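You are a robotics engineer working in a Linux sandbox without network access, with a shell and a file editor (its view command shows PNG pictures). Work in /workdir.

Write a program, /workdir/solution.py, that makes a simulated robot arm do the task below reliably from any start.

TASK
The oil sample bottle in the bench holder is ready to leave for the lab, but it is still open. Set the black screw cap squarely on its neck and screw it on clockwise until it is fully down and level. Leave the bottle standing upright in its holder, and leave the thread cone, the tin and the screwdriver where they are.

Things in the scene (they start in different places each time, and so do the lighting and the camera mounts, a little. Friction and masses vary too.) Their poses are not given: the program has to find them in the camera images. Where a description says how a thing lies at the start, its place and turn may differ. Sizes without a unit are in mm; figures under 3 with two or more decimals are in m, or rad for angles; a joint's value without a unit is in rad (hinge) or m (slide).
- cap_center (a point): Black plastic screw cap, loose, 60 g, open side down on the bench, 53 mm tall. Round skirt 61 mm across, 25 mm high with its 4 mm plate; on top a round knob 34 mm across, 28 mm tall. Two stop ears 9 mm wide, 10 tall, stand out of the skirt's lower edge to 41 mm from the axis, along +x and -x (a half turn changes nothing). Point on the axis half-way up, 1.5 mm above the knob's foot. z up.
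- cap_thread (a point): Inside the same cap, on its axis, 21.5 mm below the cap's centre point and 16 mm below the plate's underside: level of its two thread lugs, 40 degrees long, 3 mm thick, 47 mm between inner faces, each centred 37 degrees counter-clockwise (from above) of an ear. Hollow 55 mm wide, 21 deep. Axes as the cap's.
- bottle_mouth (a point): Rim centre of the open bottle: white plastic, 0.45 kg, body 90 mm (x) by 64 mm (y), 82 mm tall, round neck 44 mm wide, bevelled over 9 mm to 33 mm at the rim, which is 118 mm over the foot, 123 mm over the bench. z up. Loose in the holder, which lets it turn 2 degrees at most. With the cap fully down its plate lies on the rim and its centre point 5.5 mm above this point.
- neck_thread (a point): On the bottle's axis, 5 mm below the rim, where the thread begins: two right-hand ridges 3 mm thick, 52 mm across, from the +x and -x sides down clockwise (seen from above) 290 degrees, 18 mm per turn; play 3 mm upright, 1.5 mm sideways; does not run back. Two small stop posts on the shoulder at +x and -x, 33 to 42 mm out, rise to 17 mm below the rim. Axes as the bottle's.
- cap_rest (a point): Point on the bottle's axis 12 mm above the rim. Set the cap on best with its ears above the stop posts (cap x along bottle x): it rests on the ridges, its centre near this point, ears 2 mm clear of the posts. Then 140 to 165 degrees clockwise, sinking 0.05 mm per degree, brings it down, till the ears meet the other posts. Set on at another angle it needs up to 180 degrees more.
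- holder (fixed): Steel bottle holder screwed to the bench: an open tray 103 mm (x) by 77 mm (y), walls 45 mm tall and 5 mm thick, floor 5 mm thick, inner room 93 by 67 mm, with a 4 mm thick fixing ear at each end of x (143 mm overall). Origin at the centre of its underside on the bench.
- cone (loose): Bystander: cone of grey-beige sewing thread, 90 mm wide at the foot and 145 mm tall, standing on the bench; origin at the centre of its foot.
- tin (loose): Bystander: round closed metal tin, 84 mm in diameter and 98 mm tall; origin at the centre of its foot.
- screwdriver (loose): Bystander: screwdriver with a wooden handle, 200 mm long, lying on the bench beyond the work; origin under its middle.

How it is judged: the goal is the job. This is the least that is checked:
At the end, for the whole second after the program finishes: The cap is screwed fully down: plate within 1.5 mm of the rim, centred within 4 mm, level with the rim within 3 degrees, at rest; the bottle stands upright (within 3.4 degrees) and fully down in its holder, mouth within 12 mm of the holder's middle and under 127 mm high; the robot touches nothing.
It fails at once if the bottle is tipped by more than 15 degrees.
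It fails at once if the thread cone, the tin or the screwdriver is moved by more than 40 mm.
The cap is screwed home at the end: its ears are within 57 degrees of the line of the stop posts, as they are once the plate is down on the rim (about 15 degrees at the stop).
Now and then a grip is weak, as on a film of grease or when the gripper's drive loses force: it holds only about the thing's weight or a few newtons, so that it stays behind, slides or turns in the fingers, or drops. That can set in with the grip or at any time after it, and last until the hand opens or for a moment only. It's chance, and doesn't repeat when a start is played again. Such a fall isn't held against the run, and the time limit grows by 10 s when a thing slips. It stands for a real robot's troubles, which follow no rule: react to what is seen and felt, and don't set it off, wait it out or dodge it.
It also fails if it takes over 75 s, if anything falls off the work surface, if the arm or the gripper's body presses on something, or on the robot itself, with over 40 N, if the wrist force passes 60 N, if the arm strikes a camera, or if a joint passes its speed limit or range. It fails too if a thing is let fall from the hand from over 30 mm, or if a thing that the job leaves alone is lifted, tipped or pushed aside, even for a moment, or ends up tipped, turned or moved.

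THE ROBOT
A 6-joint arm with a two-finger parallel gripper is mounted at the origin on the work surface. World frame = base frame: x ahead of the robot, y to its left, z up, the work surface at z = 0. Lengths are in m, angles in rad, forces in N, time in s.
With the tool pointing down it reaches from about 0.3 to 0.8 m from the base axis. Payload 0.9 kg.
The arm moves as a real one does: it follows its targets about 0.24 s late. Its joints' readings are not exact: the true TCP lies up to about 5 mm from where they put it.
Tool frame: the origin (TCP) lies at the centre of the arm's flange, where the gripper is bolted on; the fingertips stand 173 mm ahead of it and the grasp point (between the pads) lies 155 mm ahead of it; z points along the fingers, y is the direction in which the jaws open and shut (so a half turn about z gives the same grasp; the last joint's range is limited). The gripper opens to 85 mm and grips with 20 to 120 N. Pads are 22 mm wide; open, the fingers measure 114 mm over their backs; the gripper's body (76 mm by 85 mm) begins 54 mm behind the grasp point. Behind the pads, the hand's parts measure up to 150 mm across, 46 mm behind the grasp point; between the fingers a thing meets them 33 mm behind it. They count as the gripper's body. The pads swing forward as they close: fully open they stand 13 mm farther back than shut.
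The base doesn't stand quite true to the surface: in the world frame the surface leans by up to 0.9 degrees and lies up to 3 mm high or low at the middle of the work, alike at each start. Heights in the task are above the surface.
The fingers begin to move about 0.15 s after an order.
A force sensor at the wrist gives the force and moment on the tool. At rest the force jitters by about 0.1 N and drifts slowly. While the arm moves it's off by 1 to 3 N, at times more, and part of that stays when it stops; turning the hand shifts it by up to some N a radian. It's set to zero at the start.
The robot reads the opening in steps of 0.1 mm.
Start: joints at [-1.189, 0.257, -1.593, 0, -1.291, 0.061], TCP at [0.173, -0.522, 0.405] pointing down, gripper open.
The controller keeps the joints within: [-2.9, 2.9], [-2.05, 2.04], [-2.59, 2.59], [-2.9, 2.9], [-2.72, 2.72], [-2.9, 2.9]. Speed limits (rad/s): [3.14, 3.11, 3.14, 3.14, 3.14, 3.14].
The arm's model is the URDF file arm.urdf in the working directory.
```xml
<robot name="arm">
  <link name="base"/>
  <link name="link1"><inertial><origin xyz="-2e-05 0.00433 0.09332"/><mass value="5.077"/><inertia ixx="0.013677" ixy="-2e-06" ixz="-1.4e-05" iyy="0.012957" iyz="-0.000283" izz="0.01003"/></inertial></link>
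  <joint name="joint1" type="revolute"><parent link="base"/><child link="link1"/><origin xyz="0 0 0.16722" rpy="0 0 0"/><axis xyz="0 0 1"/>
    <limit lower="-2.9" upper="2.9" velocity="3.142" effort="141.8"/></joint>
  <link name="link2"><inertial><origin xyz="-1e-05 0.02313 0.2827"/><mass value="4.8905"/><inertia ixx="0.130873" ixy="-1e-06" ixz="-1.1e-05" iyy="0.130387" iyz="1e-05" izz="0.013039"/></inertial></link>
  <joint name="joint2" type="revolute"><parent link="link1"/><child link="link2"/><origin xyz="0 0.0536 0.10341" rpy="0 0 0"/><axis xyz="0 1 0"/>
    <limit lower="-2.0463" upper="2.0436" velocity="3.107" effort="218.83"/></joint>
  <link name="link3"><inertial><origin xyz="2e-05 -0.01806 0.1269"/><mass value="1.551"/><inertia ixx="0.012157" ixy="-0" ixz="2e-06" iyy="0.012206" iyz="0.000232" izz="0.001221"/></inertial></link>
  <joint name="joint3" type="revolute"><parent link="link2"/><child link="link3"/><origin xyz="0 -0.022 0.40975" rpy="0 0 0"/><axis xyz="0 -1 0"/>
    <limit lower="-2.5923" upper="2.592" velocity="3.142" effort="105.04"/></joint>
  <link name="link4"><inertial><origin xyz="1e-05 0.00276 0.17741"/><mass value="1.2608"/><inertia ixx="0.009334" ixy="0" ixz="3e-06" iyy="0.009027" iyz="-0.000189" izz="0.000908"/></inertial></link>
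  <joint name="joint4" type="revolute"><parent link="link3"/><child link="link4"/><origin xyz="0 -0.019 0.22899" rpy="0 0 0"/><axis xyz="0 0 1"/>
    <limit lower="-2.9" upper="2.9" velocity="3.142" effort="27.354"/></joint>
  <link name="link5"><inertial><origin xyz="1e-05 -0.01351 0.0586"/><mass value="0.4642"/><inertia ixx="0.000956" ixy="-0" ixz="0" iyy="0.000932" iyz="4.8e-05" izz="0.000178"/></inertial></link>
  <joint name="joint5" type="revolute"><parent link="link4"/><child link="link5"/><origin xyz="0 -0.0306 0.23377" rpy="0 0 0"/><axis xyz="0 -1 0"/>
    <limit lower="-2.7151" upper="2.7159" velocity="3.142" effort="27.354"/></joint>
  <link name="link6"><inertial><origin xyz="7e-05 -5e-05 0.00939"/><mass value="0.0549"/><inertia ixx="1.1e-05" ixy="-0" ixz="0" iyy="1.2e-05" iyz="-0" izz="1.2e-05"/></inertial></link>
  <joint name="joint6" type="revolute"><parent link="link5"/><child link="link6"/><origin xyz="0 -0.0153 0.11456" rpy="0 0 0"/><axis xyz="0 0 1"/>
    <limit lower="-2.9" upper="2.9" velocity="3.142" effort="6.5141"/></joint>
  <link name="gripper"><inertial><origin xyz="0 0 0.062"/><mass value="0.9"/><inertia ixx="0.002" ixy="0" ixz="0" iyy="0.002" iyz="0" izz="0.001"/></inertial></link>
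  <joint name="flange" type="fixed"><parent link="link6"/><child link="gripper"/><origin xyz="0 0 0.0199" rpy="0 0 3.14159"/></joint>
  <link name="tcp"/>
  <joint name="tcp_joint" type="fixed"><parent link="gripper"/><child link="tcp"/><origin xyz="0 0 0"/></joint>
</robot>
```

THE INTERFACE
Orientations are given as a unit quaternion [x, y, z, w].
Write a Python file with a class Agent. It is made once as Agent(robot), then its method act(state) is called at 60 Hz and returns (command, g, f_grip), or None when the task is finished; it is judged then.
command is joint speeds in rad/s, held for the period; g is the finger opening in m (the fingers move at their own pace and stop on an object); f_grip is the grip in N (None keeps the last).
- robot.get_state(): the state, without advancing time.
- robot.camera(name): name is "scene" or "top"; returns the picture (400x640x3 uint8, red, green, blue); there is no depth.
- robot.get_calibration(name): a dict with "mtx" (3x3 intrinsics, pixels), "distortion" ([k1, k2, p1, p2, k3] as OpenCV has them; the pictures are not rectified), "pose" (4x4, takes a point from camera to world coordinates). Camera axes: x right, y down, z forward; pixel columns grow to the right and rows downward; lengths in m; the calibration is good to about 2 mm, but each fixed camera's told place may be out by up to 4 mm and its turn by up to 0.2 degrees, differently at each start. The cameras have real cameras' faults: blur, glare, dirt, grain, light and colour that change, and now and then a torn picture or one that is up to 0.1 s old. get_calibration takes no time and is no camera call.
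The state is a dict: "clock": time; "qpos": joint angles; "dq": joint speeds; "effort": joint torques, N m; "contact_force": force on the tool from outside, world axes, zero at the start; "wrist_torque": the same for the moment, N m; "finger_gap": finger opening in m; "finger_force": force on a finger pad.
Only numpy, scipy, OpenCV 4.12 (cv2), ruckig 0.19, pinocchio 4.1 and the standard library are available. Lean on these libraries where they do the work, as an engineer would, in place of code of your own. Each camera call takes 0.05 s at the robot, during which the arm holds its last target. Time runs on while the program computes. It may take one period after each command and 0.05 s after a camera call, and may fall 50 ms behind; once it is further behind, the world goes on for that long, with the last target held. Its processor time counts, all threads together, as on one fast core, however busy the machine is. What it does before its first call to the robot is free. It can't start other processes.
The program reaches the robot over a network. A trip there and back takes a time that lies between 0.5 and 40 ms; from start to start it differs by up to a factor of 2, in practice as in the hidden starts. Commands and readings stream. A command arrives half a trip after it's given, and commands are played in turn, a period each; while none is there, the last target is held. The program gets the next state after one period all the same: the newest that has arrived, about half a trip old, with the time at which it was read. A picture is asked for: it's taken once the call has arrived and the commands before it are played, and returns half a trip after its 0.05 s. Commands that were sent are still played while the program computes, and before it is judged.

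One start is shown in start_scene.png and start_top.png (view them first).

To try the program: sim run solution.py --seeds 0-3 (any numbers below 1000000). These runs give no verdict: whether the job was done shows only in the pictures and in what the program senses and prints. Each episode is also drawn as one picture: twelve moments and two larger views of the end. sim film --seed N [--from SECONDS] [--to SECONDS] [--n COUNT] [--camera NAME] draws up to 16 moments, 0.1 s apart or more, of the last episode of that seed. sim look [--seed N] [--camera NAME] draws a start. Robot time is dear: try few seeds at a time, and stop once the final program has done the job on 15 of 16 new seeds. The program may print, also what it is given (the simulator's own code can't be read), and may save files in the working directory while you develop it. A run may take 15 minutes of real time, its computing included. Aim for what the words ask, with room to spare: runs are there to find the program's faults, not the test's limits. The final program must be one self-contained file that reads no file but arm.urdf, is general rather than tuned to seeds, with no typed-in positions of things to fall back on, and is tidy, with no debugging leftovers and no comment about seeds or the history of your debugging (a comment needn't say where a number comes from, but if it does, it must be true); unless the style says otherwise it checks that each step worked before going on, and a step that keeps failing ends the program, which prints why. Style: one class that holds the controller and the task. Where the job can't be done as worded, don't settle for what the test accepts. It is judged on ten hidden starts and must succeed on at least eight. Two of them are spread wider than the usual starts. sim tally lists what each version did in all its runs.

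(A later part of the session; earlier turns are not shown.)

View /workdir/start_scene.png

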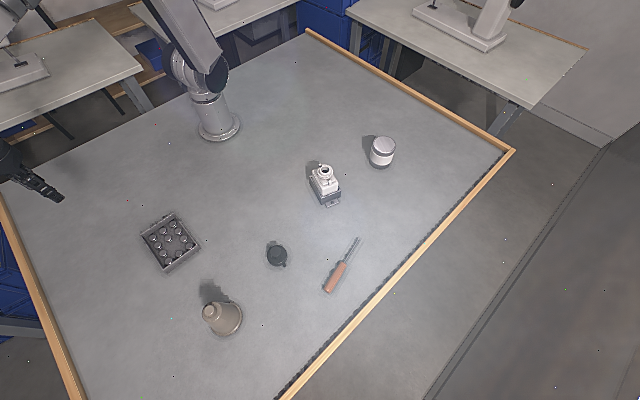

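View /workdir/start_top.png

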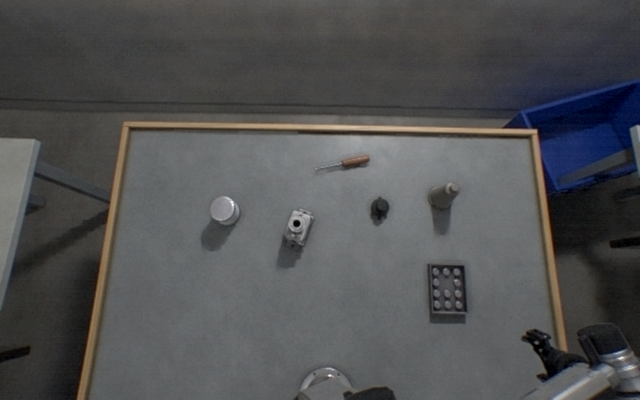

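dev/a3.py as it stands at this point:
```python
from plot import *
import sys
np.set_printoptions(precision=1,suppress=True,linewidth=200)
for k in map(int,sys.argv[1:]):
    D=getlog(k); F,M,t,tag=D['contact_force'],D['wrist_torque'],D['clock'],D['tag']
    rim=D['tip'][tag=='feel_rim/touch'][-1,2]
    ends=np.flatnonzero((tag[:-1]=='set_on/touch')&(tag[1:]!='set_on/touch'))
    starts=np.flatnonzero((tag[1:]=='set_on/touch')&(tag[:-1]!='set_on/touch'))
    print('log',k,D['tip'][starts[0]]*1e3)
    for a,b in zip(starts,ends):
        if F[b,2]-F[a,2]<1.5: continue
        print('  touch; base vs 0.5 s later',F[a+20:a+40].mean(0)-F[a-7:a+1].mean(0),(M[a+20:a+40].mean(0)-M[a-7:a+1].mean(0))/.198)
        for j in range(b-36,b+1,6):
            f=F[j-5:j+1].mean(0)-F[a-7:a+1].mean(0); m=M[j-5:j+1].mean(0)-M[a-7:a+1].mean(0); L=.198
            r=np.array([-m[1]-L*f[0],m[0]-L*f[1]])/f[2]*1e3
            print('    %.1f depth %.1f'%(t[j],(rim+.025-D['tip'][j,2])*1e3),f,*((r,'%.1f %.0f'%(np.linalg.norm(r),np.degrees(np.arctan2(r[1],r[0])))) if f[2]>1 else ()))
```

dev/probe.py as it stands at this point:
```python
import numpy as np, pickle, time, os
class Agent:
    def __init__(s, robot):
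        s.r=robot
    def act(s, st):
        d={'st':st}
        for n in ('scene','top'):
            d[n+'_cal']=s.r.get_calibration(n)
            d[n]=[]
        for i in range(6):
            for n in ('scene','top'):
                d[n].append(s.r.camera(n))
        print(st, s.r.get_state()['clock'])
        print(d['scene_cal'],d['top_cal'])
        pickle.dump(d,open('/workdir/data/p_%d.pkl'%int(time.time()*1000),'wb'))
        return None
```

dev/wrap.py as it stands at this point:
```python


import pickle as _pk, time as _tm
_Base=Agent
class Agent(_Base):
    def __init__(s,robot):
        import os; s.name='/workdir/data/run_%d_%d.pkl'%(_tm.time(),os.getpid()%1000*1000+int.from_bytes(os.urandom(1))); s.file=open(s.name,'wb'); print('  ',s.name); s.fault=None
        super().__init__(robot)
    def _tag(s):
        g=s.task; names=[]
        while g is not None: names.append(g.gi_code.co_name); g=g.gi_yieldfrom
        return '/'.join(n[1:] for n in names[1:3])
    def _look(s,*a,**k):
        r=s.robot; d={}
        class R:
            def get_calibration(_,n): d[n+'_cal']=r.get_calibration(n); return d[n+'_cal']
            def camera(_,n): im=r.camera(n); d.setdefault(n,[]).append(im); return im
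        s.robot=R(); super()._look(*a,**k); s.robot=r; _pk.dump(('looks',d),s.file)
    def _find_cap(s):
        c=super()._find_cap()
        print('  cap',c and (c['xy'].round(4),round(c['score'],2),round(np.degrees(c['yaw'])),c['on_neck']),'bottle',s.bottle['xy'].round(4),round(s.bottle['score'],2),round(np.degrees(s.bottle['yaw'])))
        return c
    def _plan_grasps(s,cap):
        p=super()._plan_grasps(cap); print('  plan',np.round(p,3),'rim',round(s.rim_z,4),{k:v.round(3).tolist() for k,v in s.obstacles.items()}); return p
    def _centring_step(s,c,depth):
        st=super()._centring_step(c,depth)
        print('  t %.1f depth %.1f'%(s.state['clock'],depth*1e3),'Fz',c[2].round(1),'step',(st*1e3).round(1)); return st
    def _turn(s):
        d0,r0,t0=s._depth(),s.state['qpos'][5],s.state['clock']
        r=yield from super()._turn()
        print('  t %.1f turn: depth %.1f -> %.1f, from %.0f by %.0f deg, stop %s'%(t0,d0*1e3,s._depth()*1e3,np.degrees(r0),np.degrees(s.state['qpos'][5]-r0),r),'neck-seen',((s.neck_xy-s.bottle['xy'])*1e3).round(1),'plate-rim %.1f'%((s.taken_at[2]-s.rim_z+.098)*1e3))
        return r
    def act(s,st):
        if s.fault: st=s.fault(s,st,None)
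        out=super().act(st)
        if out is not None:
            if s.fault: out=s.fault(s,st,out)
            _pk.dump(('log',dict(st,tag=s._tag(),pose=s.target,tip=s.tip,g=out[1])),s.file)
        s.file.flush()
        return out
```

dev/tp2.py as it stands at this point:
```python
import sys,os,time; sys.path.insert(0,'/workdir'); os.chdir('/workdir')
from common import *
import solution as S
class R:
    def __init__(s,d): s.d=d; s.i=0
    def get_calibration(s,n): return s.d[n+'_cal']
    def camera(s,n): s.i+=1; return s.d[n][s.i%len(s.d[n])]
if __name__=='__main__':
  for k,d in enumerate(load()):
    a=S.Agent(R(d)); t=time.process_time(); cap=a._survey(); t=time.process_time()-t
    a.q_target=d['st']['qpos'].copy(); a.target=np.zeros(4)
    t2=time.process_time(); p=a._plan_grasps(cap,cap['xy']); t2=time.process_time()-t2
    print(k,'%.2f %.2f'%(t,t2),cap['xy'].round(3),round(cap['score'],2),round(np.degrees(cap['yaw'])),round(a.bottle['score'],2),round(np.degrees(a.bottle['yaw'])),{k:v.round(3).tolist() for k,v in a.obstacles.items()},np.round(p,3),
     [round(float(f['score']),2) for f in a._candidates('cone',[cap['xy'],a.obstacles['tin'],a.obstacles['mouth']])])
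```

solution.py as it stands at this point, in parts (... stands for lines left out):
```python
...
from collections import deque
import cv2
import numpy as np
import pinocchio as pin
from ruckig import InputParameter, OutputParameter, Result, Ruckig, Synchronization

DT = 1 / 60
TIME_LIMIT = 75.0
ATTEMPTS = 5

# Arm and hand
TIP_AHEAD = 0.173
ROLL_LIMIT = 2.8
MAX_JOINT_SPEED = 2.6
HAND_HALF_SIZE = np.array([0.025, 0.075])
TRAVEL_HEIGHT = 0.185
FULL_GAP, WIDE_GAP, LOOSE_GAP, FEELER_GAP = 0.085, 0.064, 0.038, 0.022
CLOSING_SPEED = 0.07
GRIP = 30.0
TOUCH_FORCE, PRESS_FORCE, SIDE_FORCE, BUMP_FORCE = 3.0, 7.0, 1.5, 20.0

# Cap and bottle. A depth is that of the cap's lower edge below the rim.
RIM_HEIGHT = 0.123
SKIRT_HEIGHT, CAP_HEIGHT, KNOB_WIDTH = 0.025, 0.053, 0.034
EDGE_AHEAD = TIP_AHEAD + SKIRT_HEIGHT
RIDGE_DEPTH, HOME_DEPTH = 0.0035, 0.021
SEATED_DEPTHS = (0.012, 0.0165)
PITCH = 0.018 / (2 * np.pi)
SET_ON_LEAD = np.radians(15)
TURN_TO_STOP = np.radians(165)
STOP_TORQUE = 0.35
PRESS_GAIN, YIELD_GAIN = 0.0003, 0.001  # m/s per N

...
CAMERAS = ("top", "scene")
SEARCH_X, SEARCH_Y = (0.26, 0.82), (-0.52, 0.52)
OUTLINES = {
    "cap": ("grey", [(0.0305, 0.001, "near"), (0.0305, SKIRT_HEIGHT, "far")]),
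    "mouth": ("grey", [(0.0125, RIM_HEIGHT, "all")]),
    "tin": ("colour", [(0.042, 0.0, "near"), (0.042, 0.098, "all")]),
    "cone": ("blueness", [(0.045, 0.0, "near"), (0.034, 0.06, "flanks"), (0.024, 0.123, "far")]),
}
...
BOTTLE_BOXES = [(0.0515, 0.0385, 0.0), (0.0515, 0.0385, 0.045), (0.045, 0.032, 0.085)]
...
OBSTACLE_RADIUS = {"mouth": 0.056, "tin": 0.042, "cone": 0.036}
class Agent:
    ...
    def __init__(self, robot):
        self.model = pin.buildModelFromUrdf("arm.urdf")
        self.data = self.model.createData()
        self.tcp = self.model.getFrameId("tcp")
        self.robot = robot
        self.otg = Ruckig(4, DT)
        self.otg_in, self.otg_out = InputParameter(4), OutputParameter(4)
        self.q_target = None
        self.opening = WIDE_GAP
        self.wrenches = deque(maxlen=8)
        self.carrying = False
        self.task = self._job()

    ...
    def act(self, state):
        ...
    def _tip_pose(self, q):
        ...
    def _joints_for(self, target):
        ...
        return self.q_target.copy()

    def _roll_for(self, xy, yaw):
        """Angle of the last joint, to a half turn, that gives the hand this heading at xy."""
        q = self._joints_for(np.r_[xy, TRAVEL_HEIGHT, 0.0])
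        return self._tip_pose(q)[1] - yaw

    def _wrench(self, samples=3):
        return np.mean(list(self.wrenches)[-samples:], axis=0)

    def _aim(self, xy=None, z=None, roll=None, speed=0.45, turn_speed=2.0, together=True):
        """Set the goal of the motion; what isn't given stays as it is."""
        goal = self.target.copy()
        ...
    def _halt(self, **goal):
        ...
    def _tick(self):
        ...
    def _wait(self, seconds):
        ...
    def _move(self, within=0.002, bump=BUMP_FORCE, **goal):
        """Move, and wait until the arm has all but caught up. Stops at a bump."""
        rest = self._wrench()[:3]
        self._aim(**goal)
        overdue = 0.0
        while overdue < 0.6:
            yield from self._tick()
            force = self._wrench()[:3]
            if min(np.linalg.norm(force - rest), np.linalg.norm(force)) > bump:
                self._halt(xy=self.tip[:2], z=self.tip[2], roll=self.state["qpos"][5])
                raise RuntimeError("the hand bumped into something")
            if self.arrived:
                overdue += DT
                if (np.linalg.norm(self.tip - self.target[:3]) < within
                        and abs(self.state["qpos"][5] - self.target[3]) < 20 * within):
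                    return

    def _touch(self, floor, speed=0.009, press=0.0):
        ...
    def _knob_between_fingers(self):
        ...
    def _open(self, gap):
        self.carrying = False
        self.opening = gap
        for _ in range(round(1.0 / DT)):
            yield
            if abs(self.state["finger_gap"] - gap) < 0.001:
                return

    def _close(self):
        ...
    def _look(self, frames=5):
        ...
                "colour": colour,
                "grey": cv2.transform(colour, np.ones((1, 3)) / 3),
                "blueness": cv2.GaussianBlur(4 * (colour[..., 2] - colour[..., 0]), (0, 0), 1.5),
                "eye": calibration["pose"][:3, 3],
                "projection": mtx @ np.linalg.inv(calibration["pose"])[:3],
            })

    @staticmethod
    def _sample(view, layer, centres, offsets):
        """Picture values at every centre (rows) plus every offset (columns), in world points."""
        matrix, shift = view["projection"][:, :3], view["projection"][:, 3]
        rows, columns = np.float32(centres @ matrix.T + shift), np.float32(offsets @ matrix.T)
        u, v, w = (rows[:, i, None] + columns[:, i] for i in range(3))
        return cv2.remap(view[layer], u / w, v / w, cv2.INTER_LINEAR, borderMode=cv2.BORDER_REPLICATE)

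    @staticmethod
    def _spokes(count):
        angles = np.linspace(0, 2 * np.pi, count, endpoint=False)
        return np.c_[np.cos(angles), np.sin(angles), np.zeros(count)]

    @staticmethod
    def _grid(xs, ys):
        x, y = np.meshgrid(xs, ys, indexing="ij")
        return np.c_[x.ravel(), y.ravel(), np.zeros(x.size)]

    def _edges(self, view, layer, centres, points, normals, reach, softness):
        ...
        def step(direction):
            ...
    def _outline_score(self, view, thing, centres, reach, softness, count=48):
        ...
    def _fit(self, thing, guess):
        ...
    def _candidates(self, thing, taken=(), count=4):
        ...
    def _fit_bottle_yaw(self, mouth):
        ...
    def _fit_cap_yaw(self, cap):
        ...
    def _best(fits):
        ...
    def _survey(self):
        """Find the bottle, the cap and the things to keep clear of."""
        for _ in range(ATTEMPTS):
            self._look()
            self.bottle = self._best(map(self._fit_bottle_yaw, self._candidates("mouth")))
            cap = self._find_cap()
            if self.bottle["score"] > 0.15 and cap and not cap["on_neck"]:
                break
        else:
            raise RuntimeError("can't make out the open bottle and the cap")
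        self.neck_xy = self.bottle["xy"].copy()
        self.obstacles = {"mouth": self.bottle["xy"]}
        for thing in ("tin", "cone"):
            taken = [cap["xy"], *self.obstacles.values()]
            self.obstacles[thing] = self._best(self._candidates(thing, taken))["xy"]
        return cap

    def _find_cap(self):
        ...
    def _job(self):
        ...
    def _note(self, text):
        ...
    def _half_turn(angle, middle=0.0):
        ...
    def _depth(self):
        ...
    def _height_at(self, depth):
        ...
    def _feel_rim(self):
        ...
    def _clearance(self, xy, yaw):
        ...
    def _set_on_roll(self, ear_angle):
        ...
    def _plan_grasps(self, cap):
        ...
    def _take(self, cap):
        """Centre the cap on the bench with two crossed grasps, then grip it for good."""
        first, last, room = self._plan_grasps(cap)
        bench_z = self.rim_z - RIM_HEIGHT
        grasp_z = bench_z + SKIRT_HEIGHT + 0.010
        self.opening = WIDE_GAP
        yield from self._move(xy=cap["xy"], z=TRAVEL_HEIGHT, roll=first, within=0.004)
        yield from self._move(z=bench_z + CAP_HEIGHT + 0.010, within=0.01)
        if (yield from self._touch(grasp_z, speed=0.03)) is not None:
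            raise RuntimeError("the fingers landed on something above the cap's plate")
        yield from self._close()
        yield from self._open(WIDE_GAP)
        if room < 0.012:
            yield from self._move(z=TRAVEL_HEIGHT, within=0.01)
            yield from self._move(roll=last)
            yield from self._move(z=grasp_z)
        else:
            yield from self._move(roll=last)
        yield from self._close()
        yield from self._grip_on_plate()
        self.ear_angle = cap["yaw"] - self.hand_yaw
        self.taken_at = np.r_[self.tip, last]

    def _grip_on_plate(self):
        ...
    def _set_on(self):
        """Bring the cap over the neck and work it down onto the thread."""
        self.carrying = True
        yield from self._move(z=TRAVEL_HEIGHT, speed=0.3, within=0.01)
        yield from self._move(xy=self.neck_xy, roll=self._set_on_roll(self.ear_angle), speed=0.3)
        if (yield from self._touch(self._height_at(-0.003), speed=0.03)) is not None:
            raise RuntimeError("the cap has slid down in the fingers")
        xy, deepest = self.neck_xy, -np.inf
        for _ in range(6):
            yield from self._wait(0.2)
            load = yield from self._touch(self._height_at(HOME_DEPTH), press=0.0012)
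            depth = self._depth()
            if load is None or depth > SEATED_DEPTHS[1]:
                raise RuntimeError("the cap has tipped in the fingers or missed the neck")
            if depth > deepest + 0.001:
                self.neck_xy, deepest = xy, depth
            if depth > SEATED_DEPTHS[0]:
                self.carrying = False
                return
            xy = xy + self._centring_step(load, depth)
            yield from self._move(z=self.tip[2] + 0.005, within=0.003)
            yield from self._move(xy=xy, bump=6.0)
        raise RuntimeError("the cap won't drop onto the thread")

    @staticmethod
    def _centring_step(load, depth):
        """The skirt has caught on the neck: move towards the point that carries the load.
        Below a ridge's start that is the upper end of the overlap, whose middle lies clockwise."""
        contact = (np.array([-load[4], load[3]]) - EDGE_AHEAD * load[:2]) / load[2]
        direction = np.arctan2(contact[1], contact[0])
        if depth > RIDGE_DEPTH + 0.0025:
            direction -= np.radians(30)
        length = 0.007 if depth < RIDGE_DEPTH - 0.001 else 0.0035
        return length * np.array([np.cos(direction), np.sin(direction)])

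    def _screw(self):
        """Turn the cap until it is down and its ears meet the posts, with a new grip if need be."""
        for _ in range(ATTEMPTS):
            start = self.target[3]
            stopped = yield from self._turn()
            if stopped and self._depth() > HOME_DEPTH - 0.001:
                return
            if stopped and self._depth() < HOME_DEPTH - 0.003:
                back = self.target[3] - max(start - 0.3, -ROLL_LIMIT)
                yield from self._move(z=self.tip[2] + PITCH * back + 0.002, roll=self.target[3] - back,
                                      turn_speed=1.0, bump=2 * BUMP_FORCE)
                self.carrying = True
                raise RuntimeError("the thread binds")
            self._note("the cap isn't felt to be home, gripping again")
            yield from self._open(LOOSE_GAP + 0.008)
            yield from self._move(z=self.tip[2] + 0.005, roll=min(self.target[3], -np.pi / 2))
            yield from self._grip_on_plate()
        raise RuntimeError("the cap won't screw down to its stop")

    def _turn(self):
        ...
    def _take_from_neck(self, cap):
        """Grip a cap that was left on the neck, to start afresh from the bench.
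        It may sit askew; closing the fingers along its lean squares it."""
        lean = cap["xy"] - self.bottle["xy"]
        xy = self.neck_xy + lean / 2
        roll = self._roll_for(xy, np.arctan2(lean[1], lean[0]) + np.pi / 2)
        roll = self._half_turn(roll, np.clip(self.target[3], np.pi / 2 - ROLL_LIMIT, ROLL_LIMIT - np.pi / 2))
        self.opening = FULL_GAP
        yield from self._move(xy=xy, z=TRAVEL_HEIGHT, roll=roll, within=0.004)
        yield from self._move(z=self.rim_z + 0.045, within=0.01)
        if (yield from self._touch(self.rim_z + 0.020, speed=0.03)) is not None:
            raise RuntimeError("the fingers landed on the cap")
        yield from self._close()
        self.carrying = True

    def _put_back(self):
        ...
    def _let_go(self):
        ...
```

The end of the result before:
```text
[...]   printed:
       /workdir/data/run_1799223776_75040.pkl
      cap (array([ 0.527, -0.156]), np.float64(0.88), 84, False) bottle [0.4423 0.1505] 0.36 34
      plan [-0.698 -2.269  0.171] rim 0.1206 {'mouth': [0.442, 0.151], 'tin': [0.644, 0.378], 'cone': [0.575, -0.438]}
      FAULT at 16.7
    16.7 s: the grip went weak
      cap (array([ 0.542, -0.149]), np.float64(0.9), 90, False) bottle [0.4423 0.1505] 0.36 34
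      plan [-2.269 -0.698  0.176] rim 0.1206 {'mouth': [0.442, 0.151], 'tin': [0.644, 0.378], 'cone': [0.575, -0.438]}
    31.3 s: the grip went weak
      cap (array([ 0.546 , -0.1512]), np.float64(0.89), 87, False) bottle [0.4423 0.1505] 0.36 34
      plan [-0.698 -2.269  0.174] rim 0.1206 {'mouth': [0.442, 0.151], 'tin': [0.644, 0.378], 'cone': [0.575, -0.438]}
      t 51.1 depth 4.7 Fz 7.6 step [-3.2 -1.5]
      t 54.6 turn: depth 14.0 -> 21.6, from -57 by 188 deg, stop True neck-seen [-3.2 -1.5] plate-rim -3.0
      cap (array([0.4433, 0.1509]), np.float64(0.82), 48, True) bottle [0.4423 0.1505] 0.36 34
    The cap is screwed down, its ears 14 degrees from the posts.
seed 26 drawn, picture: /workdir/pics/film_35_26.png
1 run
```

```bash
cd /workdir/dev; python3 a3.py 860083; python3 plot.py 860083 18 99
```

View /workdir/pics/t.png

```text
log 860083 [ 567.4 -166.9  186.5]
  touch; base vs 0.5 s later [-0.3  0.2  0.2] [ 0. -0.  0.]
    20.7 depth 2.2 [-0.2 -0.2  0.1]
    20.8 depth 3.1 [-0.1 -0.1  0. ]
    20.9 depth 4.0 [-0.4 -0.1  0.1]
    21.0 depth 4.7 [-0.3 -0.1  1.6] [2. 9.] 9.2 77
    21.1 depth 5.0 [-1.  -0.   5.3] [-25.6  -1.1] 25.7 -178
    21.2 depth 5.1 [-1.3 -0.   7.1] [-27.9  -0.9] 27.9 -178
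    21.3 depth 5.1 [-1.3  0.1  7. ] [-27.1  -0.9] 27.1 -178
  touch; base vs 0.5 s later [-0.1  0.2 -0. ] [-0. -0.  0.]
    62.1 depth 1.9 [0.  0.2 0.1]
    62.2 depth 2.8 [ 0.   0.3 -0.1]
    62.3 depth 3.7 [-0.1  0.3 -0.2]
    62.4 depth 4.4 [-0.4  0.5  1.6] [ -2.5 -41.2] 41.3 -93
    62.5 depth 4.6 [-1.4  0.8  6. ] [-25.   -8.6] 26.4 -161
    62.6 depth 4.6 [-1.8  0.9  7.7] [-27.2  -7.2] 28.1 -165
    62.7 depth 4.6 [-1.8  0.9  7.7] [-26.4  -6.9] 27.3 -165
  touch; base vs 0.5 s later [0.  0.1 0.1] [-0. -0.  0.]
    64.8 depth 0.6 [0.  0.1 0.2]
    64.9 depth 1.9 [0.1 0.1 0.3]
    65.0 depth 3.6 [0.1 0.1 0.1]
    65.1 depth 4.9 [0.1 0.  1.2] [-46.7   4.1] 46.8 175
    65.2 depth 5.2 [-0.8  0.2  6.4] [-33.1   7.1] 33.8 168
    65.3 depth 5.2 [-1.3  0.2  8. ] [-32.8   8.2] 33.8 166
    65.4 depth 5.2 [-1.3  0.3  8. ] [-32.8   5.9] 33.3 170
  touch; base vs 0.5 s later [-0.   0.1  0.2] [-0.  0. -0.]
    67.4 depth 1.2 [0.  0.  0.2]
    67.5 depth 2.3 [-0.1 -0.1  0.3]
    67.6 depth 4.0 [ 0.  -0.2  0.2]
    67.7 depth 5.3 [-0.3 -0.2  1.3] [54.3 27. ] 60.6 26
    67.8 depth 5.8 [-1.1 -0.1  4.7] [24.1 14.2] 28.0 30
    67.9 depth 6.3 [0.1 0.3 3.4] [18.1 24.6] 30.6 54
    68.0 depth 6.3 [1.4 1.2 2.6] [ 4.  26.8] 27.1 81
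  touch; base vs 0.5 s later [ 0.2 -0.2 -0.1] [-0.  0. -0.]
    69.8 depth 2.3 [ 0.3 -0.2 -0.2]
    69.9 depth 3.0 [ 0.1 -0.2 -0.1]
    70.0 depth 4.3 [ 0.1 -0.1 -0.1]
    70.1 depth 5.4 [ 0.2 -0.1  1.6] [-50.7  29.6] 58.7 150
    70.2 depth 5.8 [-0.3  0.3  6.1] [-32.1  14.9] 35.4 155
    70.3 depth 5.8 [-0.5  0.5  7.5] [-32.3  14.3] 35.4 156
    70.4 depth 5.8 [-0.5  0.5  7.4] [-31.7  13.9] 34.6 156
  touch; base vs 0.5 s later [-0. -0.  0.] [-0.  0. -0.]
    73.3 depth 11.2 [1.3 1.2 1.6] [67.5 52.9] 85.7 38
    73.4 depth 12.2 [1.9 1.7 1.3] [38.1 77.5] 86.4 64
    73.5 depth 13.2 [2.  2.1 1.2] [63.7 93.6] 113.2 56
    73.6 depth 14.1 [2.1 2.6 1.5] [69.3 49. ] 84.9 35
    73.7 depth 14.2 [1.  3.1 7. ] [11.1  9.1] 14.3 39
    73.8 depth 14.2 [0.2 3.2 8.4] [6.9 7.7] 10.3 48
    73.9 depth 14.2 [0.2 3.3 8.5] [6.8 6.8] 9.7 45
```

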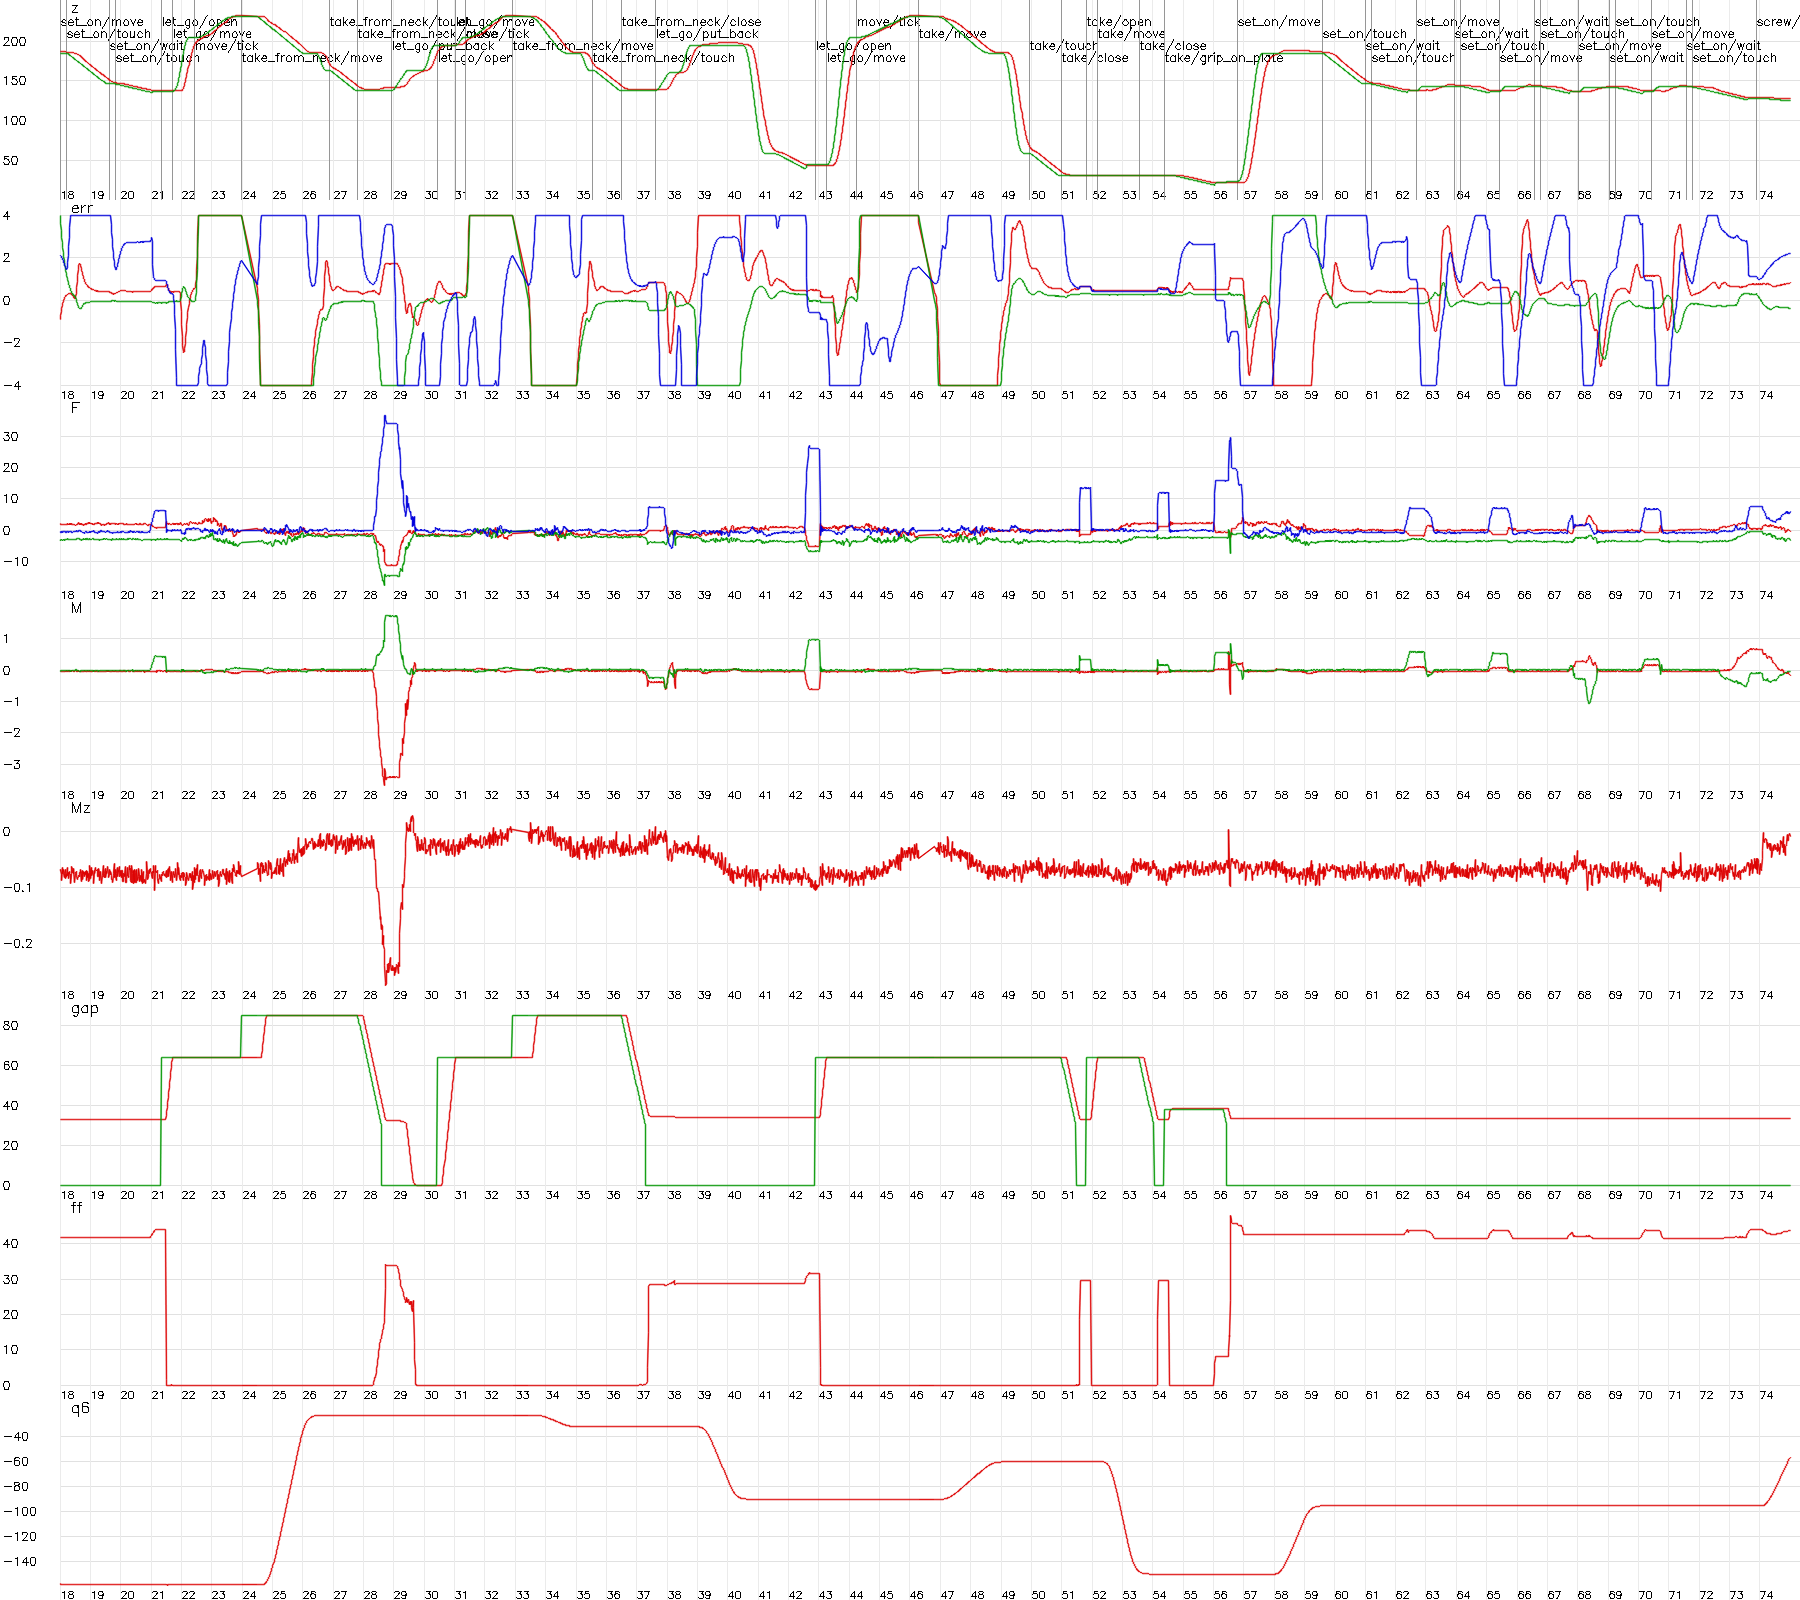

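```bash
cd /workdir/dev; cat > simsearch.py <<'E'
import numpy as np
rng=np.random.default_rng(0)
TH=np.radians(np.arange(0,180,4.)); TH=np.r_[np.c_[-TH,np.pi-TH].ravel()]
U=np.c_[np.cos(TH),np.sin(TH)]; DEP=3.5+0.05*np.repeat(np.arange(0,180,4.),2)
def catch(d,clear):
    p=d[:,None]+26*U; over=np.linalg.norm(p,axis=2)>26+clear
    i=over.argmax(1); c=p[np.arange(len(d)),i]
    bev=np.linalg.norm(d,axis=1)>9; c[bev]=d[bev]
    return over.any(1),np.arctan2(c[:,1],c[:,0]),np.where(bev,2,DEP[i])
g=np.arange(-14,14.1,.7); G=np.stack(np.meshgrid(g,g),-1).reshape(-1,2)
def run(kind,sig,clear):
    n=rng.normal(0,sig,2); x=np.zeros(2); b=np.exp(-(G**2).sum(1)/2/4**2); prev=None; L=3.5
    for k in range(12):
        c,a,dep=(v[0] for v in catch((n-x+rng.normal(0,.4,2))[None],clear))
        if not c or dep>11: return k
        a+=rng.normal(0,.17); dep+=rng.normal(1,.5)
        if kind=='rule':
            if dep>6: a-=np.radians(30)
            x=x+(7 if dep<2.5 else 3.5)*np.array([np.cos(a),np.sin(a)])
        elif kind=='rule2':
            if 0.3<(-a)%np.pi<2.8: a-=np.radians(50)
            x=x+3.5*np.array([np.cos(a),np.sin(a)])
        else:
            cc,aa,_=catch(G-x,1.8)
            b=b*(0.02+cc*np.exp((np.cos(aa-a)-1)/.3**2)); x=b@G/b.sum()
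        n=n+rng.normal(0,.4,2)
    return 12
for sig in(2.5,4):
  for clear in(1.5,2.3):
    for kind in('rule','rule2','bayes'):
        r=np.array([run(kind,sig,clear) for _ in range(500)]); print(sig,clear,kind,r.mean().round(2),(r>3).mean(),(r>5).mean())
E
python3 simsearch.py
```

```text
2.5 1.5 rule 3.69 0.424 0.226
2.5 1.5 rule2 3.34 0.35 0.208
2.5 1.5 bayes 2.22 0.19 0.046
2.5 2.3 rule 1.12 0.032 0.006
2.5 2.3 rule2 1.04 0.028 0.004
2.5 2.3 bayes 1.07 0.008 0.0
4 1.5 rule 4.95 0.55 0.408
4 1.5 rule2 4.45 0.51 0.332
4 1.5 bayes 2.79 0.26 0.07
4 2.3 rule 2.06 0.178 0.048
4 2.3 rule2 1.85 0.11 0.028
4 2.3 bayes 1.8 0.092 0.008
```

```bash
cd /workdir; python3 - <<'E'
s=open('solution.py').read()
def R(a,b):
    global s
    assert s.count(a)==1,(s.count(a),a)
    s=s.replace(a,b)
def between(a,b,new):
    global s
    i=s.index(a); j=s.index(b,i) if b else len(s)
    s=s[:i]+new+s[j:]
between("        xy, deepest = self.neck_xy","    def _screw",'''        shifts = np.arange(-0.014, 0.0141, 0.0007)
        places = self._grid(shifts, shifts)[:, :2]
        belief = np.exp(-0.5 * (places ** 2).sum(1) / NECK_UNCERTAINTY ** 2)
        shift = np.zeros(2)
        for _ in range(SET_ON_TOUCHES):
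            yield from self._wait(0.2)
            load = yield from self._touch(self._height_at(HOME_DEPTH), press=0.0012)
            if load is None or not -0.001 < self._depth() < SEATED_DEPTHS[1]:
                raise RuntimeError("the cap has moved in the fingers or missed the neck")
            if self._depth() > SEATED_DEPTHS[0]:
                self.neck_xy = self.neck_xy + shift
                self.carrying = False
                return
            belief *= self._catch_likelihood(places - shift, load)
            shift = np.average(places, 0, belief)
            yield from self._move(z=self.tip[2] + 0.005, within=0.003)
            yield from self._move(xy=self.neck_xy + shift, bump=6.0)
        raise RuntimeError("the cap won't drop onto the thread")

    def _catch_likelihood(self, offsets, load):
        """How well each offset of the neck from the hand explains where the skirt has caught.
        It lands on the highest part of a ridge that it overlaps or, if far off, on the bevel."""
        felt = (np.array([-load[4], load[3]]) - EDGE_AHEAD * load[:2]) / load[2]
        downhill = self.bottle["yaw"] - np.radians(np.arange(0, 180, 4))
        angles = np.c_[downhill, downhill + np.pi].ravel()
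        ridges = offsets[:, None] + RIDGE_RADIUS * np.c_[np.cos(angles), np.sin(angles)]
        overlap = np.linalg.norm(ridges, axis=2) > RIDGE_RADIUS + THREAD_PLAY
        on_bevel = np.linalg.norm(offsets, axis=1, keepdims=True) > BEVEL_OFFSET
        contact = np.where(on_bevel, offsets, ridges[np.arange(len(offsets)), overlap.argmax(1)])
        miss = np.arctan2(contact[:, 1], contact[:, 0]) - np.arctan2(felt[1], felt[0])
        spread = 0.2 + 0.7 / load[2]
        return 0.02 + overlap.any(1) * np.exp((np.cos(miss) - 1) / spread ** 2)

''')
R('"""Bring the cap over the neck and work it down onto the thread."""','''"""Bring the cap over the neck and work it down onto the thread. Each time it catches,
        a grid filter takes in what was felt and the hand moves to the neck's expected place."""''')
R("RIDGE_DEPTH, HOME_DEPTH = 0.0035, 0.021\nSEATED_DEPTHS = (0.012, 0.0165)","SEATED_DEPTHS, HOME_DEPTH = (0.012, 0.0165), 0.021\nRIDGE_RADIUS, THREAD_PLAY, BEVEL_OFFSET = 0.026, 0.0018, 0.009\nNECK_UNCERTAINTY = 0.004")
R("ATTEMPTS = 5","ATTEMPTS = 5\nSET_ON_TOUCHES = 7")
R("ROLL_LIMIT = 2.8","OVERREACH = 0.0035  # measured: on average the hand is this much farther out than its joints say\nROLL_LIMIT = 2.8")
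R('self.neck_xy = self.bottle["xy"].copy()','self.neck_xy = self._hand_xy(self.bottle["xy"])')
R('self._move(xy=cap["xy"], z=TRAVEL','self._move(xy=self._hand_xy(cap["xy"]), z=TRAVEL')
R("    def _wrench(self",'''    @staticmethod
    def _hand_xy(xy):
        """Where to send the hand for it to be over a place seen by the cameras."""
        return xy * (1 - OVERREACH / np.linalg.norm(xy))

    def _wrench(self''')
R("xy = self.neck_xy + lean / 2","xy = self.neck_xy + 1.5 * lean  # the knob leans out farther than the skirt")
R("self.rim_z + 0.020, speed","self.rim_z + 0.018, speed")
R("min(np.linalg.norm(force - rest), np.linalg.norm(force)) > bump","min(np.linalg.norm(force - rest), np.linalg.norm(force - self.unloaded[:3])) > bump")
R("        self.carrying = False\n        self.task","        self.unloaded = np.zeros(6)\n        self.carrying = False\n        self.task")
R('"""Angle of the last joint, to a half turn, that gives','"""Angle of the last joint, give or take whole turns, that gives')
open('solution.py','w').write(s)
s=open('dev/wrap.py').read()
a=s.index("    def _centring_step"); b=s.index("    def _turn")
s=s[:a]+'''    def _catch_likelihood(s,o,load):
        r=(np.array([-load[4],load[3]])-.198*load[:2])/load[2]
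        print('  t %.1f at'%s.state['clock'],((s.target[:2]-s.neck_xy)*1e3).round(1),'depth %.1f Fz %.1f r %.0f dir %.0f'%(s._depth()*1e3,load[2],np.linalg.norm(r)*1e3,np.degrees(np.arctan2(r[1],r[0])))); return super()._catch_likelihood(o,load)
'''+s[b:]
s=s.replace("s.neck_xy-s.bottle['xy']","s.neck_xy-s._hand_xy(s.bottle['xy'])").replace("'neck-seen'","'shift'")
open('dev/wrap.py','w').write(s)
s=open('dev/cock.py').read().replace("_centring_step","_catch_likelihood"); open('dev/cock.py','w').write(s)
E
sim run dev/probe.py --seeds 100-123 | grep -c ran; cd dev; sed -i "s/a._plan_grasps(cap,cap\['xy'\])/a._plan_grasps(cap)/; s/for k,d in enumerate(load()):/for k,d in enumerate(load()[12:]):/" tp2.py; python3 - <<'E'
s=open('tp2.py').read()
s=s[:s.index("    print(k,")]+'''    sc=lambda fs:sorted([round(float(f['score']),2) for f in fs])[::-1][:2]
    print(k,'%.2f'%t,cap['xy'].round(3),round(np.degrees(cap['yaw'])),round(np.degrees(a.bottle['yaw'])),[v.round(2).tolist() for k,v in a.obstacles.items()],'room %.3f'%p[2],
     'cap',sc(a._candidates('cap',[a.bottle['xy']])),'bot',sc(map(a._fit_bottle_yaw,a._candidates('mouth'))),'tin',sc(a._candidates('tin',[cap['xy'],a.obstacles['mouth']])),'cone',sc(a._candidates('cone',[cap['xy'],a.obstacles['tin'],a.obstacles['mouth']])))
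    r=[]
    for fit,z,L in((cap,.005,.05),(a.bottle,.1,.06)):
      for v,c in zip(a.views,fit['spots']):
        im=(np.exp(v['colour'])-25)[...,::-1]
        def pr(X): h=X@v['projection'][:,:3].T+v['projection'][:,3]; return h[:2]/h[2:]
        u=pr(c+[0,0,z]).astype(int); cr=im[u[1]-40:u[1]+40,u[0]-40:u[0]+40]; cr=cv2.resize((cr/cr.max()*255).clip(0,255).astype(np.uint8),None,fx=2,fy=2)
        for sg in(-1,1):
            q=(pr(c+[sg*L*np.cos(fit['yaw']),sg*L*np.sin(fit['yaw']),z])-u+40.5)*2; cv2.circle(cr,tuple(q.astype(int)),2,(0,0,255),-1)
        r.append(cr)
    ims.append(np.hstack(r))
  cv2.imwrite('/workdir/pics/t.png',np.vstack([np.hstack(ims[i:i+3]) for i in range(0,len(ims),3)]))
'''
s=s.replace("if __name__","ims=[]\nif __name__"); open('tp2.py','w').write(s)
E
OMP_NUM_THREADS=1 python3 tp2.py
```

View /workdir/pics/t.png

```text
24
0 1.02 [0.41  0.149] 153 34 [[0.53, -0.21], [0.55, 0.44], [0.68, -0.42]] room 0.204 cap [0.91, 0.66] bot [0.29, 0.13] tin [0.52, 0.21] cone [0.83, 0.39]
1 0.91 [ 0.571 -0.149] 3 -44 [[0.62, 0.12], [0.56, 0.42], [0.59, -0.38]] room 0.113 cap [0.9, 0.61] bot [0.47, 0.1] tin [0.62, 0.28] cone [0.69, 0.36]
2 0.95 [0.685 0.077] 174 8 [[0.64, -0.03], [0.56, 0.4], [0.58, -0.37]] room 0.003 cap [0.96, 0.64] bot [0.48, 0.07] tin [0.56, 0.32] cone [0.85, 0.38]
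3 0.88 [ 0.636 -0.245] 162 -32 [[0.63, 0.05], [0.58, 0.44], [0.58, -0.39]] room 0.043 cap [0.98, 0.64] bot [0.41, 0.08] tin [0.6, 0.25] cone [0.85, 0.32]
4 1.04 [0.52  0.068] 117 14 [[0.53, -0.25], [0.63, 0.37], [0.59, -0.38]] room 0.180 cap [0.98, 0.6] bot [0.49, 0.1] tin [0.57, 0.24] cone [0.87, 0.3]
5 0.94 [ 0.501 -0.148] 48 10 [[0.57, 0.26], [0.59, 0.4], [0.59, -0.37]] room 0.124 cap [0.91, 0.55] bot [0.31, 0.07] tin [0.58, 0.23] cone [0.89, 0.33]
6 0.95 [ 0.613 -0.031] 90 -28 [[0.56, 0.13], [0.57, 0.39], [0.6, -0.44]] room 0.046 cap [0.95, 0.65] bot [0.46, 0.1] tin [0.58, 0.28] cone [0.74, 0.34]
7 1.01 [ 0.57  -0.302] 57 6 [[0.49, 0.04], [0.59, 0.36], [0.62, -0.41]] room 0.024 cap [0.95, 0.53] bot [0.34, 0.14] tin [0.6, 0.26] cone [0.9, 0.35]
8 1.15 [ 0.592 -0.247] 18 -22 [[0.51, 0.11], [0.61, 0.43], [0.54, -0.38]] room 0.040 cap [0.95, 0.59] bot [0.36, 0.05] tin [0.61, 0.24] cone [0.86, 0.33]
9 1.05 [0.478 0.2  ] 147 -36 [[0.5, -0.2], [0.61, 0.37], [0.58, -0.38]] room 0.092 cap [0.97, 0.6] bot [0.39, 0.08] tin [0.59, 0.36] cone [0.78, 0.38]
10 1.04 [ 0.57  -0.116] 156 -14 [[0.57, 0.04], [0.59, 0.37], [0.62, -0.41]] room 0.030 cap [0.97, 0.64] bot [0.41, 0.05] tin [0.58, 0.27] cone [0.89, 0.47]
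11 0.94 [0.531 0.048] 144 -10 [[0.48, -0.13], [0.6, 0.38], [0.63, -0.35]] room 0.050 cap [0.96, 0.59] bot [0.41, 0.1] tin [0.62, 0.3] cone [0.78, 0.3]
12 1.07 [ 0.513 -0.113] 168 -42 [[0.48, 0.09], [0.67, 0.46], [0.61, -0.33]] room 0.066 cap [0.95, 0.56] bot [0.38, 0.1] tin [0.61, 0.27] cone [0.87, 0.36]
13 1.02 [0.646 0.23 ] 51 -2 [[0.62, -0.17], [0.6, 0.38], [0.6, -0.44]] room 0.043 cap [0.87, 0.57] bot [0.44, 0.17] tin [0.54, 0.29] cone [0.88, 0.33]
14 0.97 [ 0.66  -0.036] 6 4 [[0.57, 0.14], [0.67, 0.36], [0.61, -0.37]] room 0.062 cap [0.94, 0.46] bot [0.45, 0.07] tin [0.56, 0.25] cone [0.77, 0.31]
15 0.98 [0.672 0.107] 162 22 [[0.41, -0.16], [0.63, 0.42], [0.58, -0.42]] room 0.198 cap [0.93, 0.51] bot [0.45, 0.11] tin [0.59, 0.24] cone [0.91, 0.37]
16 1.00 [ 0.506 -0.021] 96 52 [[0.57, 0.21], [0.6, 0.38], [0.65, -0.44]] room 0.109 cap [0.91, 0.58] bot [0.39, 0.07] tin [0.59, 0.27] cone [0.68, 0.34]
17 0.99 [ 0.615 -0.202] 171 -38 [[0.65, -0.0], [0.61, 0.4], [0.68, -0.34]] room 0.044 cap [0.96, 0.59] bot [0.34, 0.13] tin [0.56, 0.25] cone [0.78, 0.32]
18 1.03 [0.631 0.165] 147 4 [[0.53, -0.13], [0.63, 0.42], [0.59, -0.36]] room 0.130 cap [0.83, 0.58] bot [0.37, 0.12] tin [0.43, 0.23] cone [0.85, 0.37]
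19 0.95 [ 0.493 -0.277] 39 -22 [[0.63, 0.08], [0.55, 0.36], [0.63, -0.4]] room 0.063 cap [0.64, 0.51] bot [0.42, 0.05] tin [0.6, 0.22] cone [0.72, 0.35]
20 1.05 [ 0.528 -0.242] 114 -12 [[0.63, 0.04], [0.55, 0.34], [0.55, -0.4]] room 0.040 cap [0.92, 0.55] bot [0.45, 0.06] tin [0.58, 0.27] cone [0.74, 0.41]
21 1.05 [ 0.59  -0.159] 159 2 [[0.45, 0.2], [0.62, 0.38], [0.62, -0.33]] room 0.060 cap [0.98, 0.56] bot [0.39, 0.07] tin [0.58, 0.26] cone [0.92, 0.35]
22 1.08 [ 0.655 -0.07 ] 126 -32 [[0.55, 0.08], [0.6, 0.33], [0.61, -0.38]] room 0.045 cap [0.97, 0.58] bot [0.36, 0.12] tin [0.62, 0.18] cone [0.9, 0.37]
23 1.02 [0.602 0.201] 99 -6 [[0.44, -0.02], [0.56, 0.43], [0.59, -0.4]] room 0.122 cap [0.88, 0.49] bot [0.4, 0.09] tin [0.65, 0.21] cone [0.72, 0.32]
```

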